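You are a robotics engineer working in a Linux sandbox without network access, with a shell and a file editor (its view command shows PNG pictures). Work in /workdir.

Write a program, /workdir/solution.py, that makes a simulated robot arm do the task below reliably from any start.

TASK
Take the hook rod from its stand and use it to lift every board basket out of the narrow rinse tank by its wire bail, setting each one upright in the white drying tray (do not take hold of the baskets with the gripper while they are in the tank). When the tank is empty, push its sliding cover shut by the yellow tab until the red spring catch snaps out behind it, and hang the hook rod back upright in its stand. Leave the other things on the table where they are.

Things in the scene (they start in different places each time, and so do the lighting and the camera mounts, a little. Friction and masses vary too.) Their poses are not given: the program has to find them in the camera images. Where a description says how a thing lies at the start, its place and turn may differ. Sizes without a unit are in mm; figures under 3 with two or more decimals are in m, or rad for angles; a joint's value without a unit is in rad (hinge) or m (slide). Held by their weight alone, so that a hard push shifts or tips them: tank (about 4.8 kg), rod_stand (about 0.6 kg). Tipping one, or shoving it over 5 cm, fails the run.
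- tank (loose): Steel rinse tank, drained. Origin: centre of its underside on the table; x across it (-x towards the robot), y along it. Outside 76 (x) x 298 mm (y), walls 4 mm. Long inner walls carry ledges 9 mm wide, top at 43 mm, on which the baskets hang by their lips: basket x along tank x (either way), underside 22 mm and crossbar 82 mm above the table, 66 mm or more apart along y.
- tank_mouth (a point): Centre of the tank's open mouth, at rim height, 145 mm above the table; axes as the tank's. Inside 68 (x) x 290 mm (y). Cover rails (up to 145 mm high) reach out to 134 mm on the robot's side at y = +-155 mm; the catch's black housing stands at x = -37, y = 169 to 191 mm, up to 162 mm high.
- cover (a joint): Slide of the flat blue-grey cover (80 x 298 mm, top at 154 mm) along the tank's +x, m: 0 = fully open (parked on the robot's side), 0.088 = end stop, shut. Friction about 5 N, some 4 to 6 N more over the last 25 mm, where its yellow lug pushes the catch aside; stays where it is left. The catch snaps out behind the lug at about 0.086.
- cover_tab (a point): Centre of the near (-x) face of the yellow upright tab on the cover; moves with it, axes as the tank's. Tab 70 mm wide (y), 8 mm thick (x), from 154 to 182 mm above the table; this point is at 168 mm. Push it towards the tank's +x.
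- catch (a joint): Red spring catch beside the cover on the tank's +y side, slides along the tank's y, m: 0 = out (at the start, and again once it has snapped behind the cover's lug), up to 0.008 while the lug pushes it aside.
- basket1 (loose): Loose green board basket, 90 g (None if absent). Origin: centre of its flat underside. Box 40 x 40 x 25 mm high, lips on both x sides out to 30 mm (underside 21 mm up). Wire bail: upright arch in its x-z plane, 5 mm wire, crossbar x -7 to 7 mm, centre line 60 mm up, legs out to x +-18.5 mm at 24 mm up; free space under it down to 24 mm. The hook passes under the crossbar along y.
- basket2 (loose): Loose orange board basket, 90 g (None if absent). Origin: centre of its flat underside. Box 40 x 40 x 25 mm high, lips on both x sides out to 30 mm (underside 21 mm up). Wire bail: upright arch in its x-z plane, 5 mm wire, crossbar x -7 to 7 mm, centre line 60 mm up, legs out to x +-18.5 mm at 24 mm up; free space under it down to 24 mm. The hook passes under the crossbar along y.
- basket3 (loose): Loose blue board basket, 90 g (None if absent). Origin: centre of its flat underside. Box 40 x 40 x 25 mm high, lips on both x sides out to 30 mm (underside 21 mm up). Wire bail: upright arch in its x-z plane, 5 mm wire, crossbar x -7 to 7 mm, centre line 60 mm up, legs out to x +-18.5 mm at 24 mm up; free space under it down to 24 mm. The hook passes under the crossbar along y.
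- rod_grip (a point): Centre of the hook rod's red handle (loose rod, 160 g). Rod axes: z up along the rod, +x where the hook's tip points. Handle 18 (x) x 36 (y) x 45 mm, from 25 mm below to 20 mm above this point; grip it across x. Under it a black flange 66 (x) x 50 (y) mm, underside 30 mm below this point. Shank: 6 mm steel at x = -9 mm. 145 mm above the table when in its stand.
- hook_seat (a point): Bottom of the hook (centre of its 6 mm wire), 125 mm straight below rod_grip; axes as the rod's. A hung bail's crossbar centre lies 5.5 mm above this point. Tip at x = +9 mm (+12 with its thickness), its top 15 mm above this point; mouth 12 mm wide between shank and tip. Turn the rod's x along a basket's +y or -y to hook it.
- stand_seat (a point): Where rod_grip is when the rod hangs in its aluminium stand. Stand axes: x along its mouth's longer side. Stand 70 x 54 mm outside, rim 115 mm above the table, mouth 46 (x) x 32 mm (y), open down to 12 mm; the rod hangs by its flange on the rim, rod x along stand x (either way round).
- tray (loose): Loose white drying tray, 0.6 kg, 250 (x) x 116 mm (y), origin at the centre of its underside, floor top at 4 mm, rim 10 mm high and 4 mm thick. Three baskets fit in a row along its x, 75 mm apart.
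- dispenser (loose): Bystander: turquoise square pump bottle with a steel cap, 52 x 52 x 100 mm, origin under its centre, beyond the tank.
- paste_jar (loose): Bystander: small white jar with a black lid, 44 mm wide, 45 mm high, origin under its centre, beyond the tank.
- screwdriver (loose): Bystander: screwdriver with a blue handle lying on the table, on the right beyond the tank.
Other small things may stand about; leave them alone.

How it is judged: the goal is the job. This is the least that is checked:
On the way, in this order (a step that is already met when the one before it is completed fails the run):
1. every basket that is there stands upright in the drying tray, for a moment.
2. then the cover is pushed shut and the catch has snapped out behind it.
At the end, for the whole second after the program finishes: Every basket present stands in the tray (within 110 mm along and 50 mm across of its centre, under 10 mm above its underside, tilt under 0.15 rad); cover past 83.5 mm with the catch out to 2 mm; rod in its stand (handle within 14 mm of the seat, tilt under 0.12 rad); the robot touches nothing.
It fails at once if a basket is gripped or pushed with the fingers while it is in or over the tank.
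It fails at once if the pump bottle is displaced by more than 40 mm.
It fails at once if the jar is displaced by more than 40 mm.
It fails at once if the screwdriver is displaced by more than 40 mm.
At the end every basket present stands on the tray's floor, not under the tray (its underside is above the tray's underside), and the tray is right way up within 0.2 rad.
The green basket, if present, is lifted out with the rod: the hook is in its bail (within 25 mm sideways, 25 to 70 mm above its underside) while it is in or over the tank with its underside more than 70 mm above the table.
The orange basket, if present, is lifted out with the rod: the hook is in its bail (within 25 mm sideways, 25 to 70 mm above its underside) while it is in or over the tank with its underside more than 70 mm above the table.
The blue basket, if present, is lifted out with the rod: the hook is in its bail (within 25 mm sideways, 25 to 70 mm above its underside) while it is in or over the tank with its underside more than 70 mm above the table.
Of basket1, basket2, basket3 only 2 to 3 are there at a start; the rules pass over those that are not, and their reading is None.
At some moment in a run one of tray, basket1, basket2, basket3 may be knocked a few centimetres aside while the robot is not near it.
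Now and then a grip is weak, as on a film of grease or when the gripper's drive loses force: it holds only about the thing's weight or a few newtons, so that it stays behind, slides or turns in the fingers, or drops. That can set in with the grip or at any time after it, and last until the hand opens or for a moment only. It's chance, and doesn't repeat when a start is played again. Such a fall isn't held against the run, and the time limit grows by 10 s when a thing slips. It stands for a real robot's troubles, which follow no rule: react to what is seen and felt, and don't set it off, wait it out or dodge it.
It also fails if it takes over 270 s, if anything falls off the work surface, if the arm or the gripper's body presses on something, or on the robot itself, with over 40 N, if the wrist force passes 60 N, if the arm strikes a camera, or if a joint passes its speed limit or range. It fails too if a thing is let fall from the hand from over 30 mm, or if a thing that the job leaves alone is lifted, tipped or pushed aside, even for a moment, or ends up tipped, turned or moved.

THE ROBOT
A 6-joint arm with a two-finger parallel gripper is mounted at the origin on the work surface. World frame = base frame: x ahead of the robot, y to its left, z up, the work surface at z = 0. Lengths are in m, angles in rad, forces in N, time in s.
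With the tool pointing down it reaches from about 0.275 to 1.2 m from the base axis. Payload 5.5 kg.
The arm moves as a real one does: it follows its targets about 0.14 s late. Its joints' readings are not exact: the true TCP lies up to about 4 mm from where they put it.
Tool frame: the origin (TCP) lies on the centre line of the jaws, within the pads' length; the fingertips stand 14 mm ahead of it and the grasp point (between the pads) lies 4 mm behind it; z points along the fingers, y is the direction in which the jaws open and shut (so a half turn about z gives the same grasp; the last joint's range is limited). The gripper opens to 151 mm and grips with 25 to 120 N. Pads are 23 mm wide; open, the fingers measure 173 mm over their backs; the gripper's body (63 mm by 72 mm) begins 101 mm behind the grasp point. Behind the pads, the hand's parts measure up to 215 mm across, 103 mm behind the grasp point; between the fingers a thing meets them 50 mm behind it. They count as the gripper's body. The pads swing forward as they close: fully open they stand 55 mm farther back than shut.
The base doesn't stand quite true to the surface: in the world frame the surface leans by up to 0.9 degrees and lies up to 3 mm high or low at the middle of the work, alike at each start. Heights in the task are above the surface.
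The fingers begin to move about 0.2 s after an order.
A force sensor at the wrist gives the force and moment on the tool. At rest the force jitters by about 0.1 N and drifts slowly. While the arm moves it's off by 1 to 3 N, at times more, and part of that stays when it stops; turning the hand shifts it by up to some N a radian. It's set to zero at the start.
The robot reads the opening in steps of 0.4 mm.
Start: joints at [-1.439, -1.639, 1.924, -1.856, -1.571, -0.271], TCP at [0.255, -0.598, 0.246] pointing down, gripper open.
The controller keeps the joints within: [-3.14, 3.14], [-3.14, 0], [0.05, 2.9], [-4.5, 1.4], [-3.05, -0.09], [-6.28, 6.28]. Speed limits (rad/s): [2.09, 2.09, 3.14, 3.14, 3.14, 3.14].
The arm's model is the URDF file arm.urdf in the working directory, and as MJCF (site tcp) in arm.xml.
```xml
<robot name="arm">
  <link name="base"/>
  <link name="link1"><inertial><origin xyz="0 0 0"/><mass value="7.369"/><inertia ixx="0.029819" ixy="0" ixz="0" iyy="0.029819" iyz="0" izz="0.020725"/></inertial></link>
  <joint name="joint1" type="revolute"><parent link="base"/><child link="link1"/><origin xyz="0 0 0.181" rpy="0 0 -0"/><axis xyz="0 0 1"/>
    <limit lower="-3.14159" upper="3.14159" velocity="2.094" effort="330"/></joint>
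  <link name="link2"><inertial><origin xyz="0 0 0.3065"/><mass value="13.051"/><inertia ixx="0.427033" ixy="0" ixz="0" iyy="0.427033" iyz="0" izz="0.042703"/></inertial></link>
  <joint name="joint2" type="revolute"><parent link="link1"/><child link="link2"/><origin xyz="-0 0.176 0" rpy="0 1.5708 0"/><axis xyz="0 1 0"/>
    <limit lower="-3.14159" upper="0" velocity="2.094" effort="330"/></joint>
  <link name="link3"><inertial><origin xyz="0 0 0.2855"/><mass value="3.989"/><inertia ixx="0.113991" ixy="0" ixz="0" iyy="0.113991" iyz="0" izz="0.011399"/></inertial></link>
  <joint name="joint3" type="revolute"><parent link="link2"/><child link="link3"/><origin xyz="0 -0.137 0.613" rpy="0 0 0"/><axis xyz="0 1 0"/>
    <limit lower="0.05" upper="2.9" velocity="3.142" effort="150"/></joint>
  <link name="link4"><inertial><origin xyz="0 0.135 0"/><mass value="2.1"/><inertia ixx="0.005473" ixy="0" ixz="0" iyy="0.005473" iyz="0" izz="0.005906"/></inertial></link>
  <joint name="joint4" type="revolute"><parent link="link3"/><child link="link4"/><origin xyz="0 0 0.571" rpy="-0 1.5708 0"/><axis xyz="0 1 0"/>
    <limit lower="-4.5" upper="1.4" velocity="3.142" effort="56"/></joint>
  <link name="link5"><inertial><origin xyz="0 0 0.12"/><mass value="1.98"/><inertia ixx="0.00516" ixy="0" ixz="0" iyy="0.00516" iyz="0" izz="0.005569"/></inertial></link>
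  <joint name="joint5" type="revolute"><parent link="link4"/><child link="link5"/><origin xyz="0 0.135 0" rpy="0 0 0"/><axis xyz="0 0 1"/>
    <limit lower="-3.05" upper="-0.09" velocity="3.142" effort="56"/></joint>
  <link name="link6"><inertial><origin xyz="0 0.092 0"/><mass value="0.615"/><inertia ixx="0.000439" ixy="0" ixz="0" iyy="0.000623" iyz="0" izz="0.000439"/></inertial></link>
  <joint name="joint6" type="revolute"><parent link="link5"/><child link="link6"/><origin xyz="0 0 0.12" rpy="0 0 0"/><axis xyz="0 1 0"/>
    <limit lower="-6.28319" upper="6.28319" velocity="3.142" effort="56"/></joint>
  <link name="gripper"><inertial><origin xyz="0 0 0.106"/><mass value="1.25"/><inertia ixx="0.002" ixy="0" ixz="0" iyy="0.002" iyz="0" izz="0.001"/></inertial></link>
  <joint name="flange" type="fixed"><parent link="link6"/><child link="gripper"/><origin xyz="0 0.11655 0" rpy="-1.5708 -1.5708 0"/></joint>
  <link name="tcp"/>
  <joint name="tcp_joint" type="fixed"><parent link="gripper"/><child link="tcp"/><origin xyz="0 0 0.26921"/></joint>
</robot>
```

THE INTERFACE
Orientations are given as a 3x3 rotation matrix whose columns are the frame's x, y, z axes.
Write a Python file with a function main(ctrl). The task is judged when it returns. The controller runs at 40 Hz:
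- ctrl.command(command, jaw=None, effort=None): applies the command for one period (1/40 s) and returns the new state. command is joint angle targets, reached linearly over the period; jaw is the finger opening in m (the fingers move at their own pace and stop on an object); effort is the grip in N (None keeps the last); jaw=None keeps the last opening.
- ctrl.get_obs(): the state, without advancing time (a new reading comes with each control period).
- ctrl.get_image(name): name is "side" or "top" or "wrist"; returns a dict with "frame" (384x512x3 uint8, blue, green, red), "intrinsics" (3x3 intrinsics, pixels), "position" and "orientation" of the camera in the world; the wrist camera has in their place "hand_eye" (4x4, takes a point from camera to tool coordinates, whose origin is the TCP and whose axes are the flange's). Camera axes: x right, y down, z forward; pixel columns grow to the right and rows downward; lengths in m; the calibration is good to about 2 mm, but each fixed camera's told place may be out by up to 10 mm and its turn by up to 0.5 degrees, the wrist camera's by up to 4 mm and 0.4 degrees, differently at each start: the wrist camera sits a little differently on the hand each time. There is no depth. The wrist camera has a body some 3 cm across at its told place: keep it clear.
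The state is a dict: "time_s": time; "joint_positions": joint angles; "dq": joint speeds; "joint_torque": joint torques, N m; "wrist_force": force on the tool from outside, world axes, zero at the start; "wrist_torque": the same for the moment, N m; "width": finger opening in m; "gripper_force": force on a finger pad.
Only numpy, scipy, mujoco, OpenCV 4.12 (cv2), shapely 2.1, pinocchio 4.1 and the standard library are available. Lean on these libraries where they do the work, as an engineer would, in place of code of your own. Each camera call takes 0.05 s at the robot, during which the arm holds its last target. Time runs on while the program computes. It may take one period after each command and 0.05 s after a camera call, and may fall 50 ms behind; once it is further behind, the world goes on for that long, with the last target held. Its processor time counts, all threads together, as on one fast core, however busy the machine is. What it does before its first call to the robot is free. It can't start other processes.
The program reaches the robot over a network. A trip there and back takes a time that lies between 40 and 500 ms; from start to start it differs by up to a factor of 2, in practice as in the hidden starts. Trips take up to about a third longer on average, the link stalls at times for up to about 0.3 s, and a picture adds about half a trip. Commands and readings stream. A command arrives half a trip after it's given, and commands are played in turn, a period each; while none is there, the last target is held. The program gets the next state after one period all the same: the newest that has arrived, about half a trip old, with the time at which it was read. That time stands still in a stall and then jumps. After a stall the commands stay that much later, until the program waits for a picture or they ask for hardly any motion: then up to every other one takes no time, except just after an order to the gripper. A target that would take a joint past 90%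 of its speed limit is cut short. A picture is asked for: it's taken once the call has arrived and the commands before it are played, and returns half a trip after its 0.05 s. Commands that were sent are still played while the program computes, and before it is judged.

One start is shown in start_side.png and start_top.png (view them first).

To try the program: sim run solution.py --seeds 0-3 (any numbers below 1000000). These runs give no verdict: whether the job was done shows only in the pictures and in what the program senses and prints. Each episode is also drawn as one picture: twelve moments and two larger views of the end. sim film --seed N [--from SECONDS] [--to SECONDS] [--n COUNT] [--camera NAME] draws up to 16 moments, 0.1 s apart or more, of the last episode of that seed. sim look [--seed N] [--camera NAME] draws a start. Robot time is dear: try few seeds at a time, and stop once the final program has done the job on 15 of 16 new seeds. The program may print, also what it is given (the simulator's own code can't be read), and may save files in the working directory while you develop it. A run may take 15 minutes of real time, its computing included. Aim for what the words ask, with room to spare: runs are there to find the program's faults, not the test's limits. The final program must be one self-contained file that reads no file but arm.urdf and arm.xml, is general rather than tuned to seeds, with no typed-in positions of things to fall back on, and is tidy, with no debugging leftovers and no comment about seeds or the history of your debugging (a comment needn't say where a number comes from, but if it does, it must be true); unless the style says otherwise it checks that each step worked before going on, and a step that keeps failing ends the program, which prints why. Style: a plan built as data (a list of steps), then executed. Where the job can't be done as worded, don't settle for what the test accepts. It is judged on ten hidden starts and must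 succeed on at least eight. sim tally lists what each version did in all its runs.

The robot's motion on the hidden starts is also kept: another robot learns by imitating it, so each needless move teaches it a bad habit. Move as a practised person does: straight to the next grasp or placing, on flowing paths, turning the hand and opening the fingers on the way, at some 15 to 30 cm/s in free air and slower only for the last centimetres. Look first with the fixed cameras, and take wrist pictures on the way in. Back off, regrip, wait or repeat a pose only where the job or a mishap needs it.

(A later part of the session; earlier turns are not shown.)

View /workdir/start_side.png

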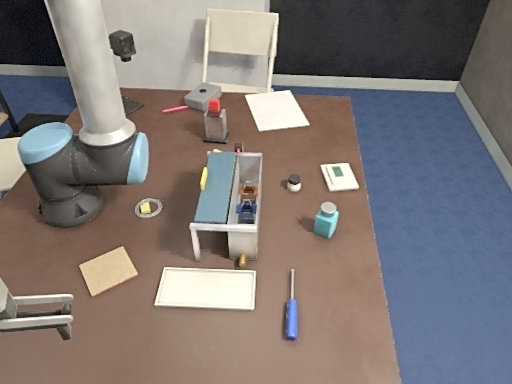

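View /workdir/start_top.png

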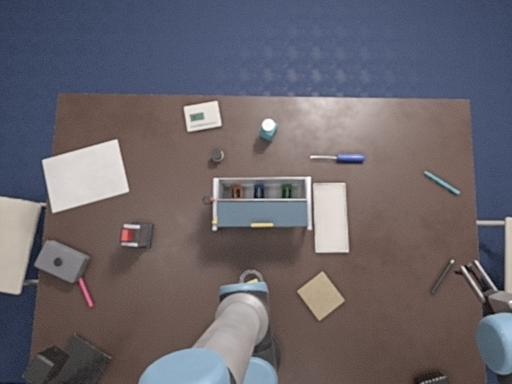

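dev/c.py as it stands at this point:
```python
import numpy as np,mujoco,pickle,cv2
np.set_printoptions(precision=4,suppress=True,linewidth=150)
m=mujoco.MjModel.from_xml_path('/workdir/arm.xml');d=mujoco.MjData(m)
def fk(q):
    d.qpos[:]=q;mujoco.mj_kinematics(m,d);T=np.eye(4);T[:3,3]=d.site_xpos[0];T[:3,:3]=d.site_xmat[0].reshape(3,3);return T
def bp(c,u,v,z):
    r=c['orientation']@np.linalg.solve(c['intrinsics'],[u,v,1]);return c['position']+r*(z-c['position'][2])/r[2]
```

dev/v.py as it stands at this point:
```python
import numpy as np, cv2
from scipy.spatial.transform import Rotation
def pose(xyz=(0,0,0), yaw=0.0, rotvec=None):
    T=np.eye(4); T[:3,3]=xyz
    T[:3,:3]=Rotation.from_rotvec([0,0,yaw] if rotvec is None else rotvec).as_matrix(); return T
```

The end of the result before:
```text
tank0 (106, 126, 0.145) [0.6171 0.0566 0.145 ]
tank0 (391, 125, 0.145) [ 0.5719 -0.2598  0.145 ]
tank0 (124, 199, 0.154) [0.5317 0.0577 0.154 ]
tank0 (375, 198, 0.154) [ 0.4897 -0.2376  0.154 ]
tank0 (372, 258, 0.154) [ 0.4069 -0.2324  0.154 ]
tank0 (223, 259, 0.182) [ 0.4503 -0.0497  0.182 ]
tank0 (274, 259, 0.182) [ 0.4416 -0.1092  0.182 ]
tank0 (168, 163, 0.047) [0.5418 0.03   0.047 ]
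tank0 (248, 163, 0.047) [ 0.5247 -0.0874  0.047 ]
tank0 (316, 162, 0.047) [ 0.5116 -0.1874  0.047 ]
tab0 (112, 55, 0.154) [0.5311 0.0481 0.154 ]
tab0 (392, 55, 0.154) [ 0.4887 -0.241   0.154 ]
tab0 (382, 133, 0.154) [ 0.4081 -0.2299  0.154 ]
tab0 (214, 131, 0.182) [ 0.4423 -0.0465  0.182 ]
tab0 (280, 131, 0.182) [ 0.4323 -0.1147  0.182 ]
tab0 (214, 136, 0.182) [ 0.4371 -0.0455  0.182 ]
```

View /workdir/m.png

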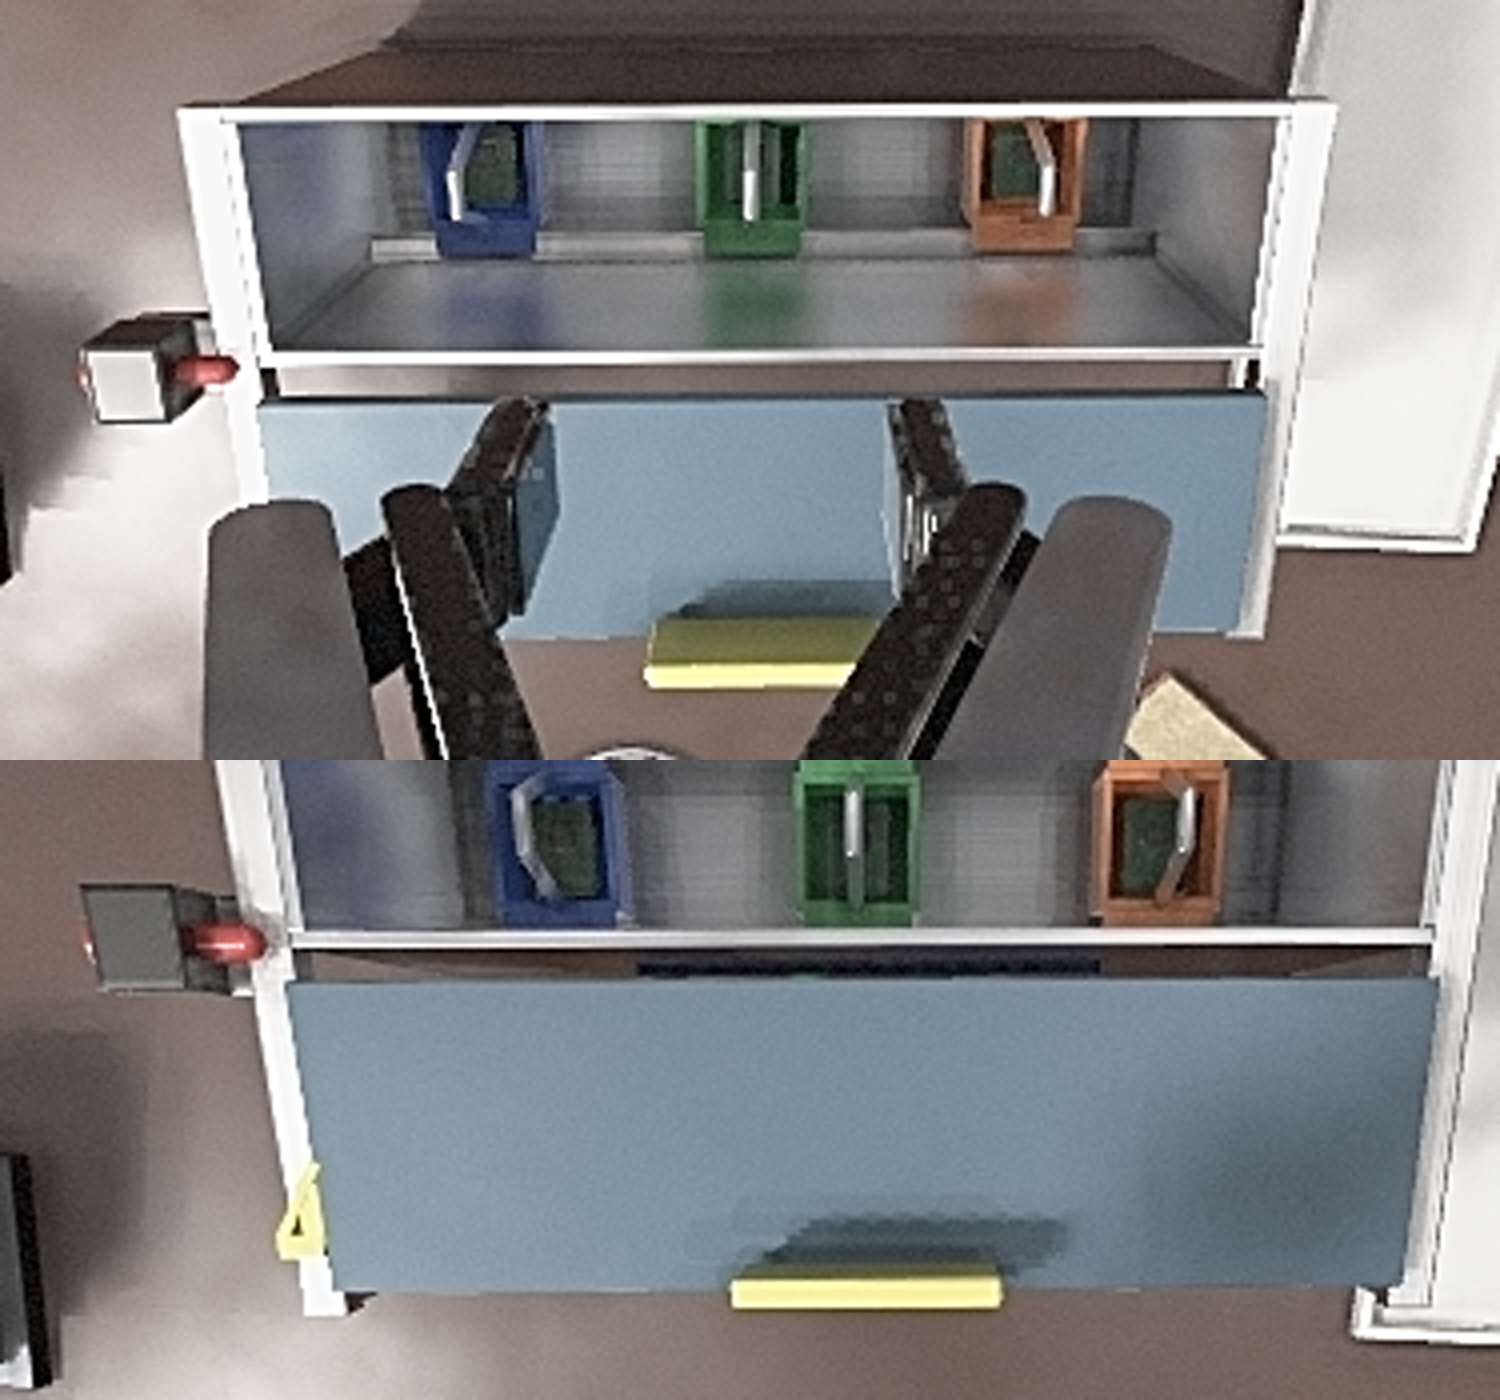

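```bash
cd /workdir/dev; cat > v.py <<'E'
import cv2
import numpy as np
from scipy.spatial.transform import Rotation

MM = 1e-3

# Colour axes (blue, green, red weights) along which a part stands out from what lies behind it.
BRIGHT = (0.33, 0.33, 0.33)
DARK = (-0.33, -0.33, -0.33)
RED = (0, -1, 1)
YELLOW = (-1, 0.5, 0.5)
BLUE_GREY = (1, 0, -1)
BASKET_TINT = {"green": (-0.5, 1, -0.5), "orange": (-1, 0, 1), "blue": (1, -0.5, -0.5)}


def pose(xyz=(0, 0, 0), yaw=0.0, pitch=0.0):
    T = np.eye(4)
    T[:3, :3] = Rotation.from_euler("ZY", [yaw, pitch]).as_matrix()
    T[:3, 3] = xyz
    return T


def apply(T, points):
    return np.asarray(points) @ T[:3, :3].T + T[:3, 3]


def yaw_of(T):
    return np.arctan2(T[1, 0], T[0, 0])


def nudged(T, twist):
    """T moved by a small shift and rotation vector, both in its own axes."""
    step = pose(twist[:3])
    step[:3, :3] = Rotation.from_rotvec(twist[3:]).as_matrix()
    return T @ step


class Shape:
    """Boxes (x range, y range, z range in mm, tint). A box without a tint only hides others."""

    def __init__(self, boxes, spacing=4.0):
        spans = np.array([b[:3] for b in boxes], float) * MM
        self.low, self.high = spans.min(axis=2), spans.max(axis=2)
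        self.tints = np.array([b[3] or (0, 0, 0) for b in boxes], np.float32)
        points, axes, owners = [np.zeros((0, 3))], [], []
        for i in np.flatnonzero(self.tints.any(axis=1)):
            for axis in range(3):
                length = self.high[i, axis] - self.low[i, axis]
                n = int(length / (spacing * MM))
                along = self.low[i, axis] + length * (np.arange(n) + 0.5) / max(n, 1)
                a, b = (axis + 1) % 3, (axis + 2) % 3
                for u in set(spans[i, a]):
                    for v in set(spans[i, b]):
                        edge = np.empty((n, 3))
                        edge[:, axis], edge[:, a], edge[:, b] = along, u, v
                        points.append(edge)
                        axes += [axis] * n
                        owners += [i] * n
        self.points, self.tangents = np.vstack(points), np.eye(3)[axes]
        self.owners = np.array(owners, int)

    def cast(self, T, origin, rays):
        """Distance along each ray to each box; infinite for a miss."""
        start = (origin - T[:3, 3]) @ T[:3, :3]
        inverse = 1 / (rays @ T[:3, :3] + 1e-12)
        near, far = 0.0, np.inf
        for k in range(3):
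            a = inverse[:, k, None] * (self.low[:, k] - start[k])
            b = inverse[:, k, None] * (self.high[:, k] - start[k])
            near, far = np.maximum(near, np.minimum(a, b)), np.minimum(far, np.maximum(a, b))
        return np.where(near <= far + 1e-9, near, np.inf)


class View:
    """One picture, with the camera's pose and the things known to stand in its way."""

    def __init__(self, frame, intrinsics, camera, screens=()):
        self.frame, self.image = frame, frame.astype(np.float32)
        self.focal, self.centre = intrinsics[0, 0], intrinsics[:2, 2]
        self.origin, self.axes = camera[:3, 3], camera[:3, :3]
        self.screens = list(screens)

    def project(self, points):
        local = (points - self.origin) @ self.axes
        return self.focal * local[..., :2] / local[..., 2:] + self.centre

    def rays(self, pixels):
        flat = (pixels - self.centre) / self.focal
        return np.c_[flat, np.ones(len(flat))] @ self.axes.T

    def sample(self, pixels):
        return cv2.remap(self.image, pixels.astype(np.float32), None, cv2.INTER_LINEAR,
                         borderMode=cv2.BORDER_REPLICATE)

    def shows(self, points, screens=()):
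        """Which points lie inside the picture with nothing known in front of them."""
        pixels = self.project(points)
        seen = np.all((pixels > 3) & (pixels < np.array(self.frame.shape[1::-1]) - 4), axis=1)
        for shape, T in [*self.screens, *screens]:
            seen &= shape.cast(T, self.origin, points - self.origin).min(axis=1) > 0.995
        return seen

    def outline(self, shape, T, screens=()):
        """Visible points where a tinted part ends: indices and outward image normals."""
        points = apply(T, shape.points)
        pixels = self.project(points)
        along = self.project(points + MM * shape.tangents @ T[:3, :3].T) - pixels
        normals = along[:, ::-1] * [1, -1] / (np.linalg.norm(along, axis=1, keepdims=True) + 1e-9)
        own = shape.tints[shape.owners]
        depth = (points - self.origin) @ self.axes[:, 2]
        rows = np.arange(len(points))
        inside, clear = [], True
        for side in (1, -1):
            hits = shape.cast(T, self.origin, self.rays(pixels + 0.3 * side * normals))
            first, distance = hits.argmin(axis=1), hits.min(axis=1)
            same = np.isfinite(distance) & np.all(shape.tints[first] == own, axis=1)
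            inside.append(same)
            clear &= np.where(same, np.isfinite(hits[rows, shape.owners]), distance > depth - 3 * MM)
        index = np.flatnonzero((inside[0] != inside[1]) & clear)
        normals = np.where(inside[0][index, None], -normals[index], normals[index])
        seen = self.shows(points[index], screens)
        for side in (2, -2):
            beside = self.rays(pixels[index] + side * normals) * depth[index, None] + self.origin
            seen &= self.shows(beside, screens)
        return index[seen], normals[seen]

    def contrast(self, pixels, normals, tints, reach):
        """Drop in tint across the outline, at half-pixel offsets within reach of it."""
        offsets = np.arange(-reach - 1, reach + 1.25, 0.5)
        strip = self.sample(pixels[:, None] + offsets[:, None] * normals[:, None])
        level = np.einsum("nkc,nc->nk", strip, tints)
        return offsets[2:-2], level[:, :-4] - level[:, 4:]

    def fit(self, shape, guess, sigma, reaches=(4, 2.5, 1.5), screens=()):
        """Pose of a shape from its outline, and the share of the outline that was found.

        sigma is how far the guess may be out in each of its six freedoms."""
        T, moved, sigma = guess, np.zeros(6), np.asarray(sigma, float) + 1e-7
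        for reach in reaches:
            index, normals = self.outline(shape, T, screens)
            if len(index) < 8:
                return guess, 0.0
            points = shape.points[index]
            pixels = self.project(apply(T, points))
            offsets, drop = self.contrast(pixels, normals, shape.tints[shape.owners[index]], reach)
            best = np.argmax(drop * np.exp(-0.3 * (offsets / reach) ** 2), axis=1).clip(1, len(offsets) - 2)
            a, b, c = (drop[np.arange(len(index)), best + k] for k in (-1, 0, 1))
            error = offsets[best] + 0.25 * np.clip((a - c) / np.minimum(a - 2 * b + c, -1e-3), -1.5, 1.5)
            strength = np.clip((b - 6) / 20, 0, 1)
            J = np.column_stack([np.sum((self.project(apply(nudged(T, 1e-5 * e), points)) - pixels)
                                        * normals, axis=1) / 1e-5 for e in np.eye(6)])
            step = np.zeros(6)
            for scale in (1.0, 0.6, 0.4, 0.3, 0.3):
                weight = strength / (1 + ((error - J @ step) / (scale * reach)) ** 2)
                step = np.linalg.solve(J.T * weight @ J + np.diag(sigma ** -2),
                                       J.T * weight @ error - moved / sigma ** 2)
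            T, moved = nudged(T, step), moved + step
        self.dbg = (pixels, normals, error, error - J @ step, strength, shape.owners[index])
        return T, np.mean((strength > 0.3) & (np.abs(error - J @ step) < 0.9))


def tank_shape(slide=0.0):
    s = slide / MM
    return Shape([((-128 + s, -48 + s), (-149, 149), (154, 154), BLUE_GREY),
                  ((-128 + s, -120 + s), (-35, 35), (154, 182), YELLOW),
                  ((34, 38), (-149, 149), (145, 145), BRIGHT),
                  ((-38, -34), (-149, 149), (145, 145), BRIGHT),
                  ((-134, 38), (145, 161), (145, 145), BRIGHT),
                  ((-134, 38), (-161, -145), (145, 145), BRIGHT)], spacing=8.0)


TANK_WALLS = Shape([((34, 38), (-149, 149), (0, 145), None), ((-38, -34), (-149, 149), (0, 145), None),
                    ((-38, 38), (145, 161), (0, 145), None), ((-38, 38), (-161, -145), (0, 145), None)])
BASKETS = {name: Shape([((-20, 20), (-20, 20), (0, 25), tint), ((-30, 30), (-18, 18), (21, 24), tint)], spacing=2.0)
           for name, tint in BASKET_TINT.items()}
ROD = Shape([((-9, 9), (-18, 18), (-25, 20), RED), ((-33, 33), (-25, 25), (-30, -25), DARK)], spacing=2.5)
STAND = Shape([((-35, 35), (16, 27), (115, 115), BRIGHT), ((-35, 35), (-27, -16), (115, 115), BRIGHT),
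               ((23, 35), (-27, 27), (115, 115), BRIGHT), ((-35, -23), (-27, 27), (115, 115), BRIGHT)], spacing=3.0)
TRAY = Shape([((-125, 125), (-58, 58), (10, 10), BRIGHT)], spacing=8.0)


def hand_shape(width):
    w = width / MM / 2
    boxes = [((-36, 36), (-50, 50), (-270, -85), None)]
    for s in (1, -1):
        boxes += [((-13, 13), (s * (w + 1), s * (w + 16)), (-35, 15), None),
                  ((-22, 22), (s * (w + 4), s * (w + 48)), (-60, -22), None),
                  ((-24, 24), (s * 10, s * (w + 48)), (-110, -60), None)]
    return Shape(boxes)
E
cat > t1.py <<'E'
from c import *
from v import *
import time
p,l=pickle.load(open('../data/p1.pkl','rb'));P={c['name']:c for c in p}
def mk(c):return View(c['frame'],c['intrinsics'],c['T']@c['hand_eye'],[(hand_shape(c['obs']['width']),c['T'])])
def draw(v,im,s=3):
    px,n,e,r,st,o=v.dbg
    for a,b,c,d,w in zip(px,n,e,r,st):
        q=(a+b*(c-d)+.5)*s-.5;cv2.circle(im,tuple(np.round(q*8).astype(int)),6,(0,255,0) if abs(d)<.9 and w>.3 else (0,0,255),-1,shift=3)
def show(T):return np.r_[T[:3,3]*1000,np.degrees(Rotation.from_matrix(T[:3,:3]).as_euler('xyz'))].round(2)
if __name__=='__main__':
  ims=[]
  T0=pose((.559,-.099,0),-.142)
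  for n in ['tank0','tank1','tank2','tank3','tab0','tab1']:
    v=mk(P[n]);im=cv2.resize(v.frame,None,fx=3,fy=3,interpolation=cv2.INTER_CUBIC)
    t=time.time();T,q=v.fit(tank_shape(),T0,[.01,.01,.01,.01,.01,.05],(6,3,2,1.5));print(n,show(T),q,time.time()-t);draw(v,im)
    px,nn,e,r,st,o=v.dbg
    print('   ',[(k,d,round(float(np.median(r[m])),2)) for k in range(6) for d,m in (('r',nn[:,0]>.7),('l',nn[:,0]<-.7),('d',nn[:,1]>.7),('u',nn[:,1]<-.7)) for m in [m&(o==k)] if m.sum()>2])
    for k,y in (('blue',.125),('green',.007),('orange',-.094)):
        B,q=v.fit(BASKETS[k],T@pose((0,y-.0,.022)),[.004,.01,0,0,0,.05],(8,4,2,1.5),[(TANK_WALLS,T)]);print('  ',k,show(np.linalg.inv(T)@B),show(B),q);draw(v,im)
    ims.append(im[:800])
  cv2.imwrite('../m.png',np.vstack([ims[0][250:],ims[2][300:],ims[4][:500]]))
  for n in ['rod0','rod1','rod2','rod3','lift','tab0','tank3','end']:
    v=mk(P[n]);im=cv2.resize(v.frame,None,fx=6,fy=6,interpolation=cv2.INTER_CUBIC)
    g=pose((.474,.284,.145),-.25+np.pi/2)
    if n in('lift','tab0','tank3'):g=P[n]['T']@np.linalg.inv(P['rod3']['T'])@g
    T,q=v.fit(ROD,g,[.01,.01,.01,.01,.01,.2],(6,3,2,1.5));print(n,show(T),(np.linalg.inv(P[n]['T'])@T)[:3,3],q);draw(v,im,6)
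    ims.append(im[700:1700,1170:1770])
  cv2.imwrite('../m2.png',np.hstack([ims[6],ims[7],ims[10]]))
E
python t1.py
```

View /workdir/m.png

View /workdir/m2.png

```text
tank0 [557.21 -95.99   4.15   0.27   0.08  -8.03] 0.8878504672897196 0.016377925872802734
    [(0, 'r', 0.34), (0, 'u', 1.39), (2, 'd', -0.22), (2, 'u', -0.05), (3, 'd', 0.01), (3, 'u', -0.25), (4, 'r', -0.07), (4, 'l', -0.04), (5, 'r', -0.48), (5, 'l', -0.28)]
   blue [ -1.69 127.18  22.    -0.    -0.    -0.2 ] [573.32  30.07  26.75   0.27   0.08  -8.23] 0.11538461538461539
   green [-1.77  4.42 22.   -0.   -0.   -0.01] [556.09 -91.47  26.17   0.27   0.08  -8.04] 0.3
   orange [ -1.4  -95.63  22.    -0.    -0.     0.23] [ 542.48 -190.6    25.71    0.27    0.08   -7.8 ] 0.9743589743589743
tank1 [557.34 -96.09   1.89   0.33   0.09  -8.01] 0.7391304347826086 0.015865802764892578
    [(0, 'r', 0.57), (0, 'l', -1.38), (0, 'd', -0.43), (0, 'u', 1.12), (1, 'r', -0.19), (1, 'd', -1.48), (1, 'u', -0.69), (2, 'd', -0.3), (2, 'u', -0.21), (3, 'd', 0.08), (3, 'u', -0.51), (4, 'r', -0.06), (4, 'l', 0.03), (5, 'r', -0.44), (5, 'l', -0.15)]
   blue [ -1.04 123.29  22.    -0.     0.    -0.13] [573.49  26.01  24.61   0.33   0.09  -8.14] 0.16901408450704225
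   green [-1.63  3.55 22.   -0.   -0.   -0.57] [556.24 -92.48  23.91   0.33   0.1   -8.57] 0.425
   orange [ -1.31 -95.65  22.    -0.     0.     0.51] [ 542.73 -190.75   23.33    0.34    0.09   -7.5 ] 0.7564102564102564
tank2 [557.38 -96.75   3.06   0.26   0.13  -8.03] 0.801980198019802 0.014770269393920898
    [(0, 'r', 0.51), (0, 'd', -0.52), (0, 'u', 1.42), (2, 'd', -0.24), (2, 'u', -0.15), (3, 'd', 0.08), (3, 'u', -0.34), (4, 'r', 0.08), (4, 'l', 0.1), (5, 'r', -0.62), (5, 'l', -0.13)]
   blue [ -2.13 132.37  22.     0.    -0.    -0.01] [573.79  34.51  25.67   0.26   0.13  -8.04] 0.22916666666666666
   green [-1.73  3.63 22.   -0.   -0.   -1.06] [556.21 -93.02  25.08   0.26   0.14  -9.09] 0.7195121951219512
   orange [ -1.4  -95.94  22.    -0.     0.    -0.23] [ 542.64 -191.66   24.62    0.26    0.13   -8.26] 0.9726027397260274
tank3 [557.35 -97.11   3.15   0.27   0.17  -8.01] 0.776595744680851 0.012984037399291992
    [(0, 'r', 0.45), (0, 'd', -0.67), (0, 'u', 1.42), (2, 'd', -0.31), (2, 'u', -0.09), (3, 'd', 0.27), (3, 'u', -0.29), (4, 'r', -0.01), (4, 'l', 0.02), (5, 'r', -0.74), (5, 'l', -0.06)]
   blue [  7.76 130.92  22.     0.     0.     0.98] [583.32  31.34  25.75   0.27   0.17  -7.02] 0.27906976744186046
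   green [-2.41  3.55 22.   -0.   -0.   -1.11] [555.51 -93.37  25.18   0.27   0.18  -9.12] 0.6103896103896104
   orange [ -1.07 -95.49  22.     0.     0.     0.23] [ 543.05 -191.62   24.7     0.27    0.17   -7.78] 0.6911764705882353
tab0 [557.44 -94.53   3.07   0.52   0.15  -8.02] 0.658008658008658 0.013106107711791992
    [(0, 'r', 0.85), (0, 'l', -0.17), (0, 'd', -0.88), (0, 'u', 0.95), (1, 'r', -0.1), (1, 'l', -1.0), (1, 'd', -0.97), (1, 'u', -0.82), (3, 'd', -0.0), (3, 'u', -0.29), (4, 'r', -0.26), (4, 'l', 0.54), (5, 'r', -0.06), (5, 'l', -1.29)]
   blue [ -3.18 126.28  22.     0.    -0.    -0.52] [571.93  30.75  26.22   0.51   0.15  -8.54] 0.11428571428571428
   green [-1.47  3.57 22.   -0.   -0.   -1.96] [556.51 -90.99  25.11   0.51   0.17  -9.97] 0.3069306930693069
   orange [ -1.29 -96.18  22.    -0.     0.    -0.63] [ 542.78 -189.79   24.21    0.51    0.15   -8.65] 0.8771929824561403
tab1 [556.75 -95.9    3.51   0.54   0.5   -8.01] 0.5607476635514018 0.014659881591796875
    [(0, 'r', 0.54), (0, 'l', 0.03), (0, 'd', -1.44), (0, 'u', 1.56), (1, 'r', -0.11), (1, 'l', -0.79), (1, 'd', -1.74), (1, 'u', 0.64), (3, 'd', 0.02), (3, 'u', -0.19), (4, 'l', 0.77), (5, 'r', 0.11)]
   blue [  0. 125.  22.   0.   0.  -0.] [574.33  27.65  26.68   0.54   0.5   -8.01] 0.0
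   green [ 0.  7. 22.  0.  0. -0.] [557.89 -89.2   25.58   0.54   0.5   -8.01] 0.0
   orange [  0. -94.  22.   0.   0.  -0.] [ 543.82 -189.21   24.63    0.54    0.5    -8.01] 0.0
rod0 [470.54 283.92 149.1    0.17   0.01  75.58] [-0.0048  0.0034  0.1309] 0.7294685990338164
rod1 [470.7  283.5  148.48   0.13  -0.23  75.28] [-0.0045  0.0037  0.0615] 0.8315789473684211
rod2 [470.82 282.85 150.3   -0.09  -0.3   75.2 ] [-0.0042  0.0043 -0.0053] 0.9705882352941176
rod3 [471.88 284.3  151.18  -0.06  -0.56  75.87] [-0.004   0.0029 -0.0057] 0.935064935064935
lift [471.33 284.26 315.05  -0.01  -0.37  75.75] [-0.004   0.0028 -0.0052] 0.935064935064935
tab0 [394.   -71.75 310.71   0.09   0.03  81.34] [-0.0056  0.0026 -0.0009] 0.863013698630137
tank3 [563.42 -29.34 211.17   0.06  -0.11  82.44] [-0.0057  0.003  -0.0013] 0.9178082191780822
end [471.17 283.86 152.     0.26  -0.14  74.79] [-0.0042  0.0033  0.098 ] 0.7135678391959799
```

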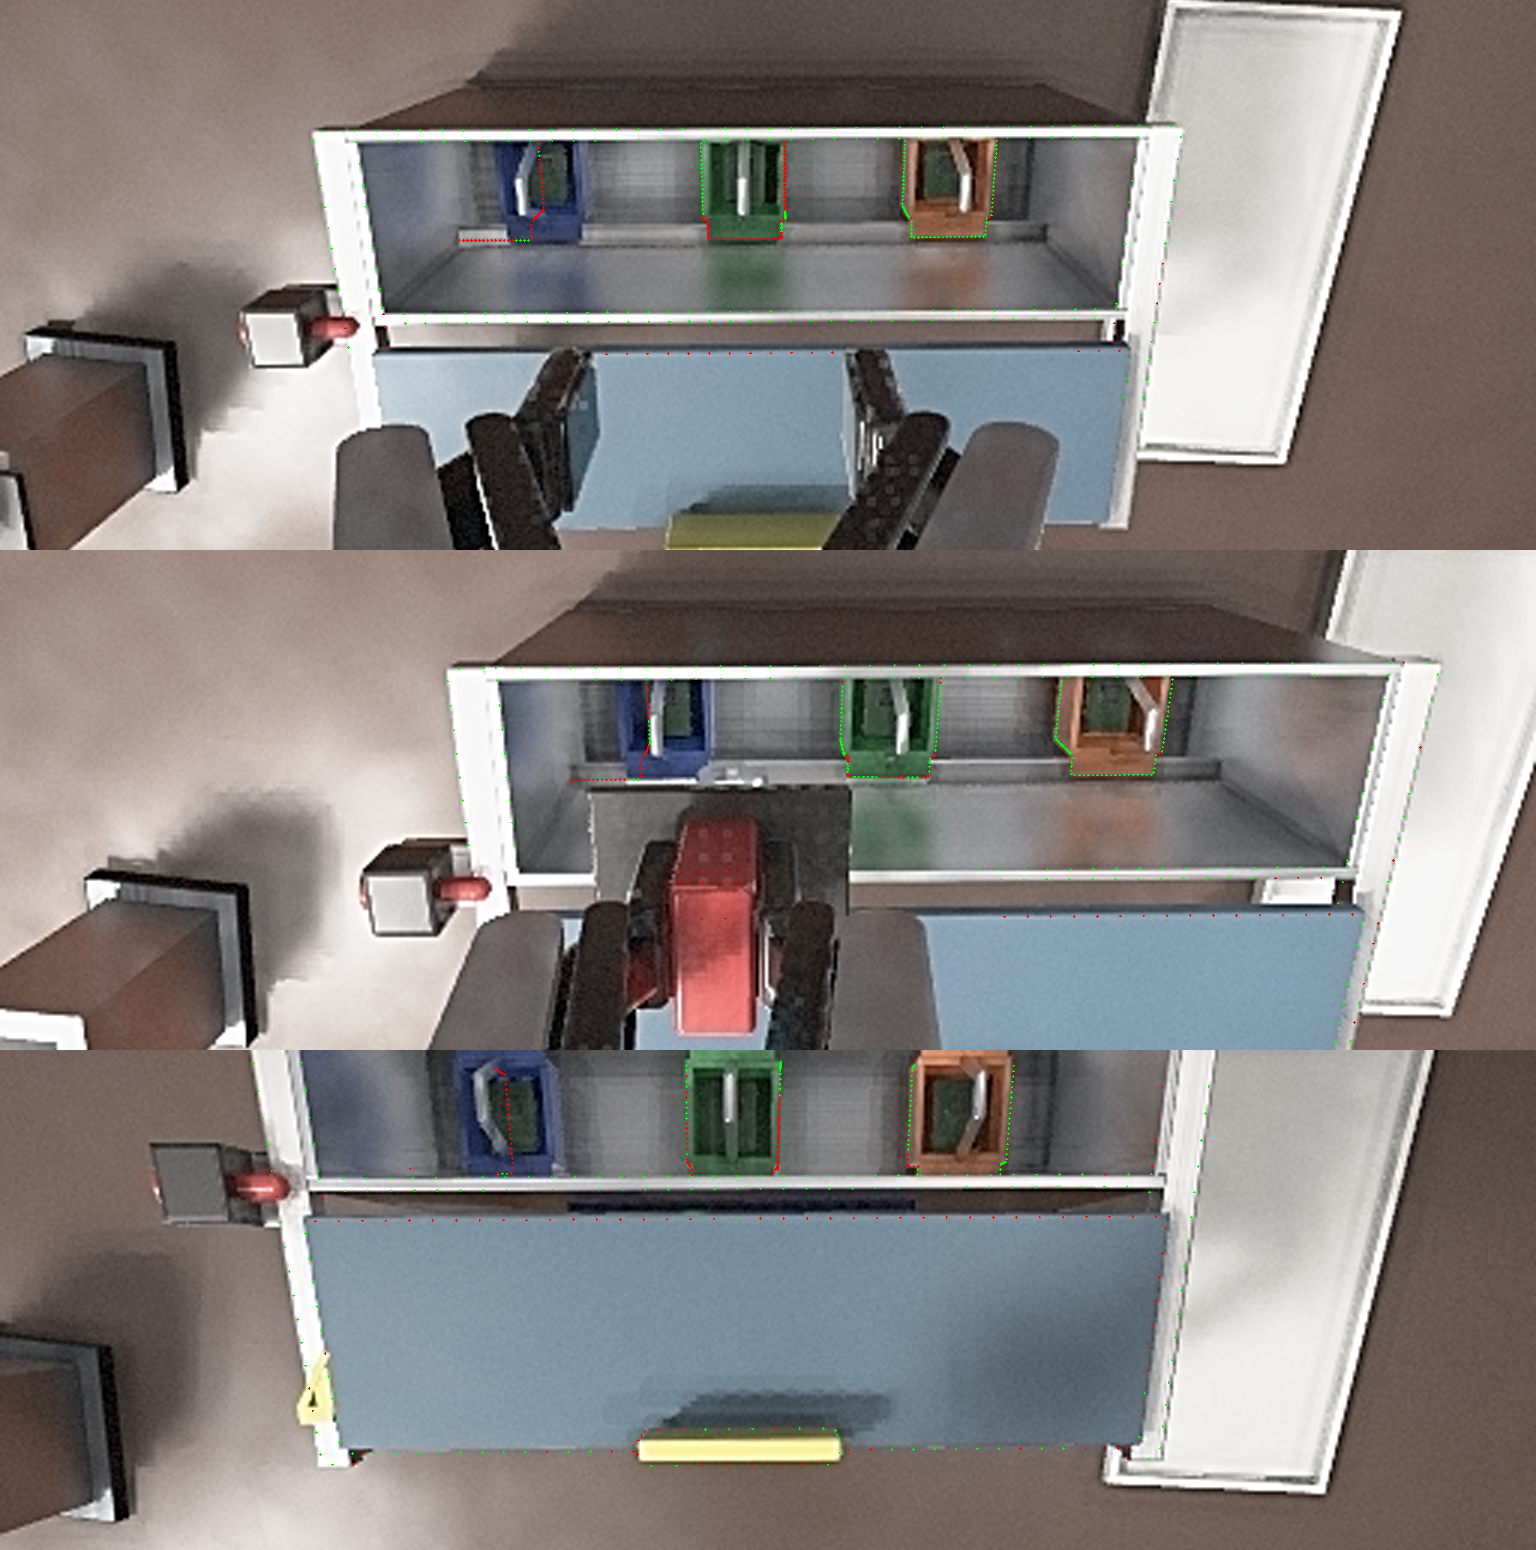

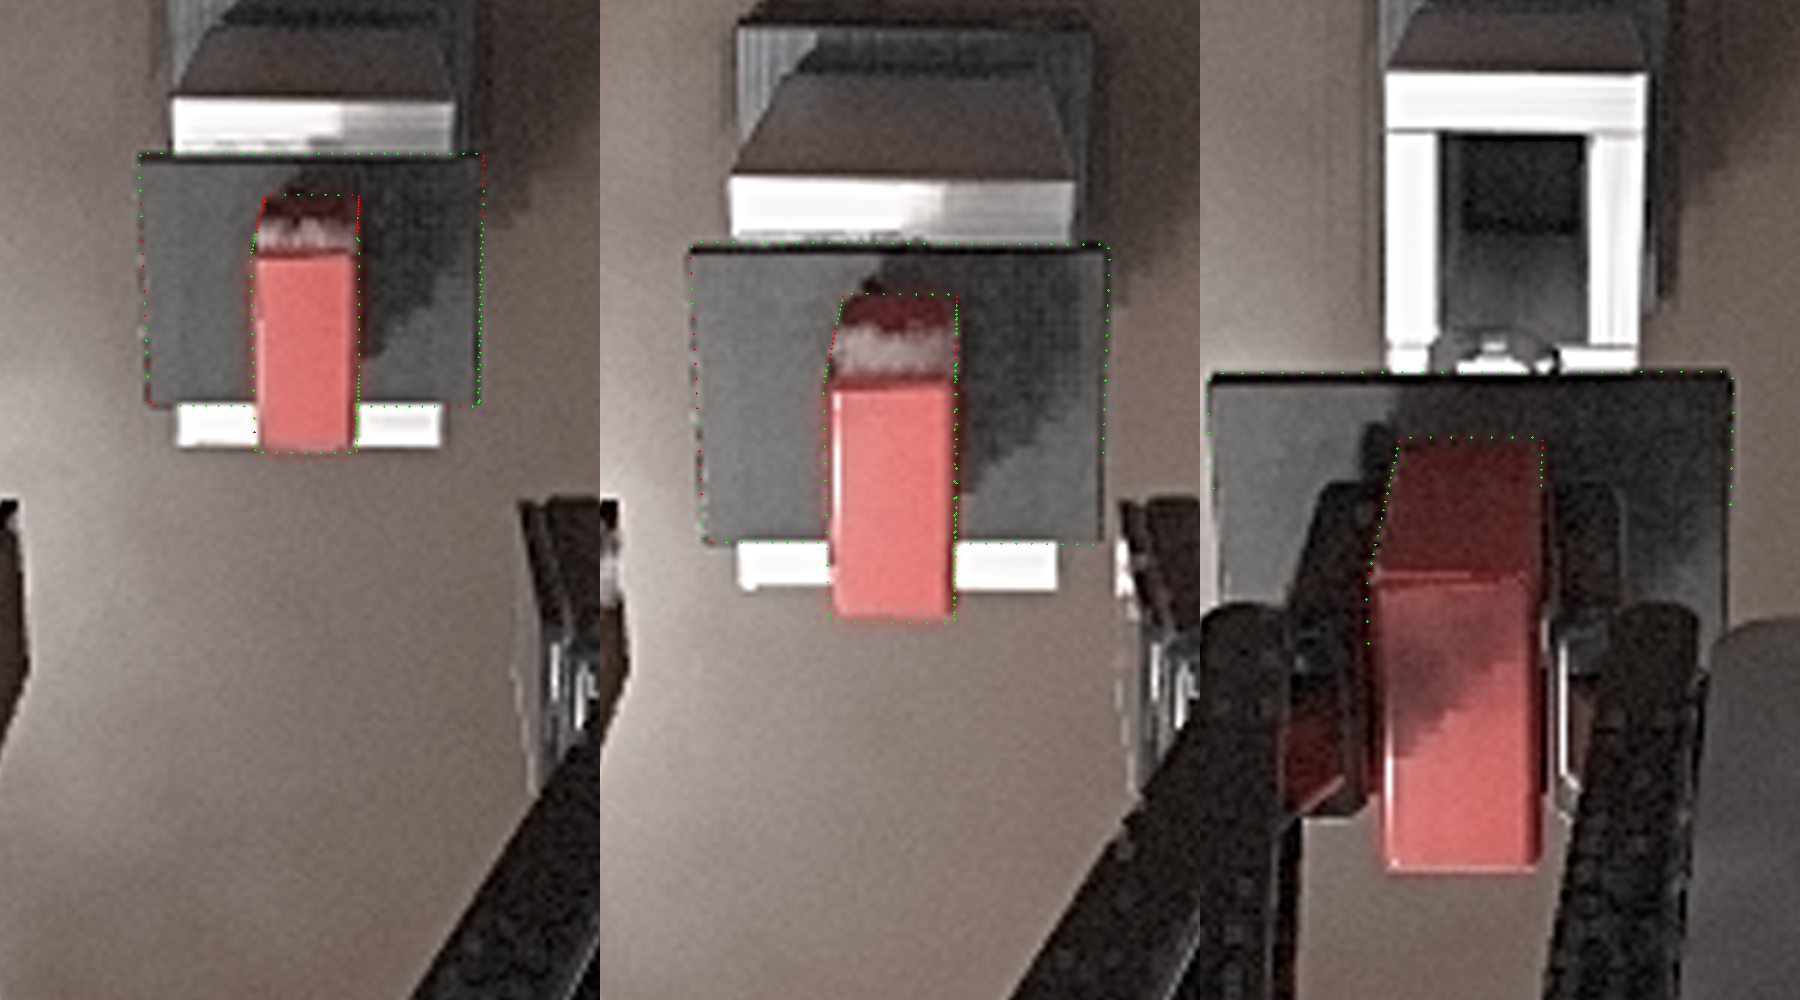

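```bash
cd /workdir/dev; cat > t2.py <<'E'
from t1 import *
from scipy.optimize import least_squares
def ts(s=0,th=6,ro=161,ri=145):
    return Shape([((-128 + s, -48 + s), (-149, 149), (154-th, 154), BLUE_GREY),
                  ((-128 + s, -120 + s), (-35, 35), (154, 182), YELLOW),
                  ((34, 38), (-149, 149), (145, 145), BRIGHT),
                  ((-38, -34), (-149, 149), (145, 145), BRIGHT),
                  ((-134, 38), (ri, ro), (145, 145), BRIGHT),
                  ((-134, 38), (-ro, -ri), (145, 145), BRIGHT)], spacing=8.0)
T0=pose((.5573,-.096,.003),-.140)
data=[];sh=ts(.7,4)
for n in ['tray','tank0','tank1','tank2','tank3','tab0','tab1','rod0','lift']:
    v=mk(P[n]);T,q=v.fit(sh,T0,[.002,.002,.002,.005,.005,.005],(4,3,2))
    idx,nn=v.outline(sh,T);v.fit(sh,T,[1e-7]*6,(2.5,));px,nn,e,r,st,o=v.dbg
    print(n,show(T),q)
    k=st>.5;data.append((P[n],sh.points[idx][k],o[k],(px+nn*e[:,None])[k],nn[k]))
def res(x,fix=None):
    out=[]
    for c,p,o,px,nn in data:
        p=p.copy();p[o<=1,0]+=x[12]*1e-3
        m=(o>=4)&(np.abs(p[:,1])>.16);p[m,1]+=np.sign(p[m,1])*x[13]*1e-3
        m=(o>=4)&(np.abs(p[:,1])<.1451);p[m,1]+=np.sign(p[m,1])*x[14]*1e-3
        m=(o==0)&(p[:,2]<.153);p[m,2]+=x[15]*1e-3
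        m=(o==0)&(np.abs(p[:,1])>.1489);p[m,1]+=np.sign(p[m,1])*x[16]*1e-3
        T=nudged(T0,x[:6]);C=nudged(c['T']@c['hand_eye'],np.r_[0,0,0,x[6:9]])
        l=apply(np.linalg.inv(C)@T,p);u=l[:,:2]/l[:,2:];u=u*(1+x[9]+x[10]*(u**2).sum(1,keepdims=True));K=c['intrinsics']
        out.append(((px-(u*K[0,0]+K[:2,2]))*nn).sum(1)-x[11]*(o>=2))
    return np.concatenate(out)
s=least_squares(res,np.zeros(17),loss='cauchy',f_scale=.4,x_scale='jac');print(s.x,np.median(np.abs(s.fun)),show(nudged(T0,s.x[:6])))
print(np.sqrt(np.diag(np.linalg.inv(s.jac.T@s.jac)))*.3)
E
python t2.py
```

```text
tray [555.72 -96.92   4.73   0.06   0.02  -8.03] 0.8620689655172413
tank0 [557.36 -96.16   3.99   0.14   0.01  -7.99] 0.9598214285714286
tank1 [557.11 -96.36   1.91   0.15   0.15  -8.02] 0.8115942028985508
tank2 [557.3  -96.95   2.95   0.11   0.15  -7.98] 0.8465346534653465
tank3 [557.32 -97.27   3.     0.13   0.17  -7.96] 0.8288770053475936
tab0 [557.5  -95.17   3.25   0.14   0.13  -8.07] 0.7744360902255639
tab1 [557.19 -96.26   3.77   0.26   0.32  -8.05] 0.6542056074766355
rod0 [558.22 -97.04   2.24   0.03   0.06  -8.02] 0.75
lift [558.03 -96.86   2.     0.02   0.07  -7.99] 0.8125
[ 0.0005 -0.002   0.003   0.0059  0.0117 -0.006   0.0034  0.0032  0.0066 -0.0068 -0.0066 -0.1685  0.9119  0.1621  0.0771  0.0798  0.1849] 0.20848905832276662 [557.54 -98.1    5.98   0.34   0.67  -8.36]
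[0.0002 0.0002 0.0003 0.0005 0.0009 0.0002 0.0003 0.0004 0.0003 0.0008 0.0009 0.0148 0.035  0.0507 0.0587 0.1947 0.0976]
```

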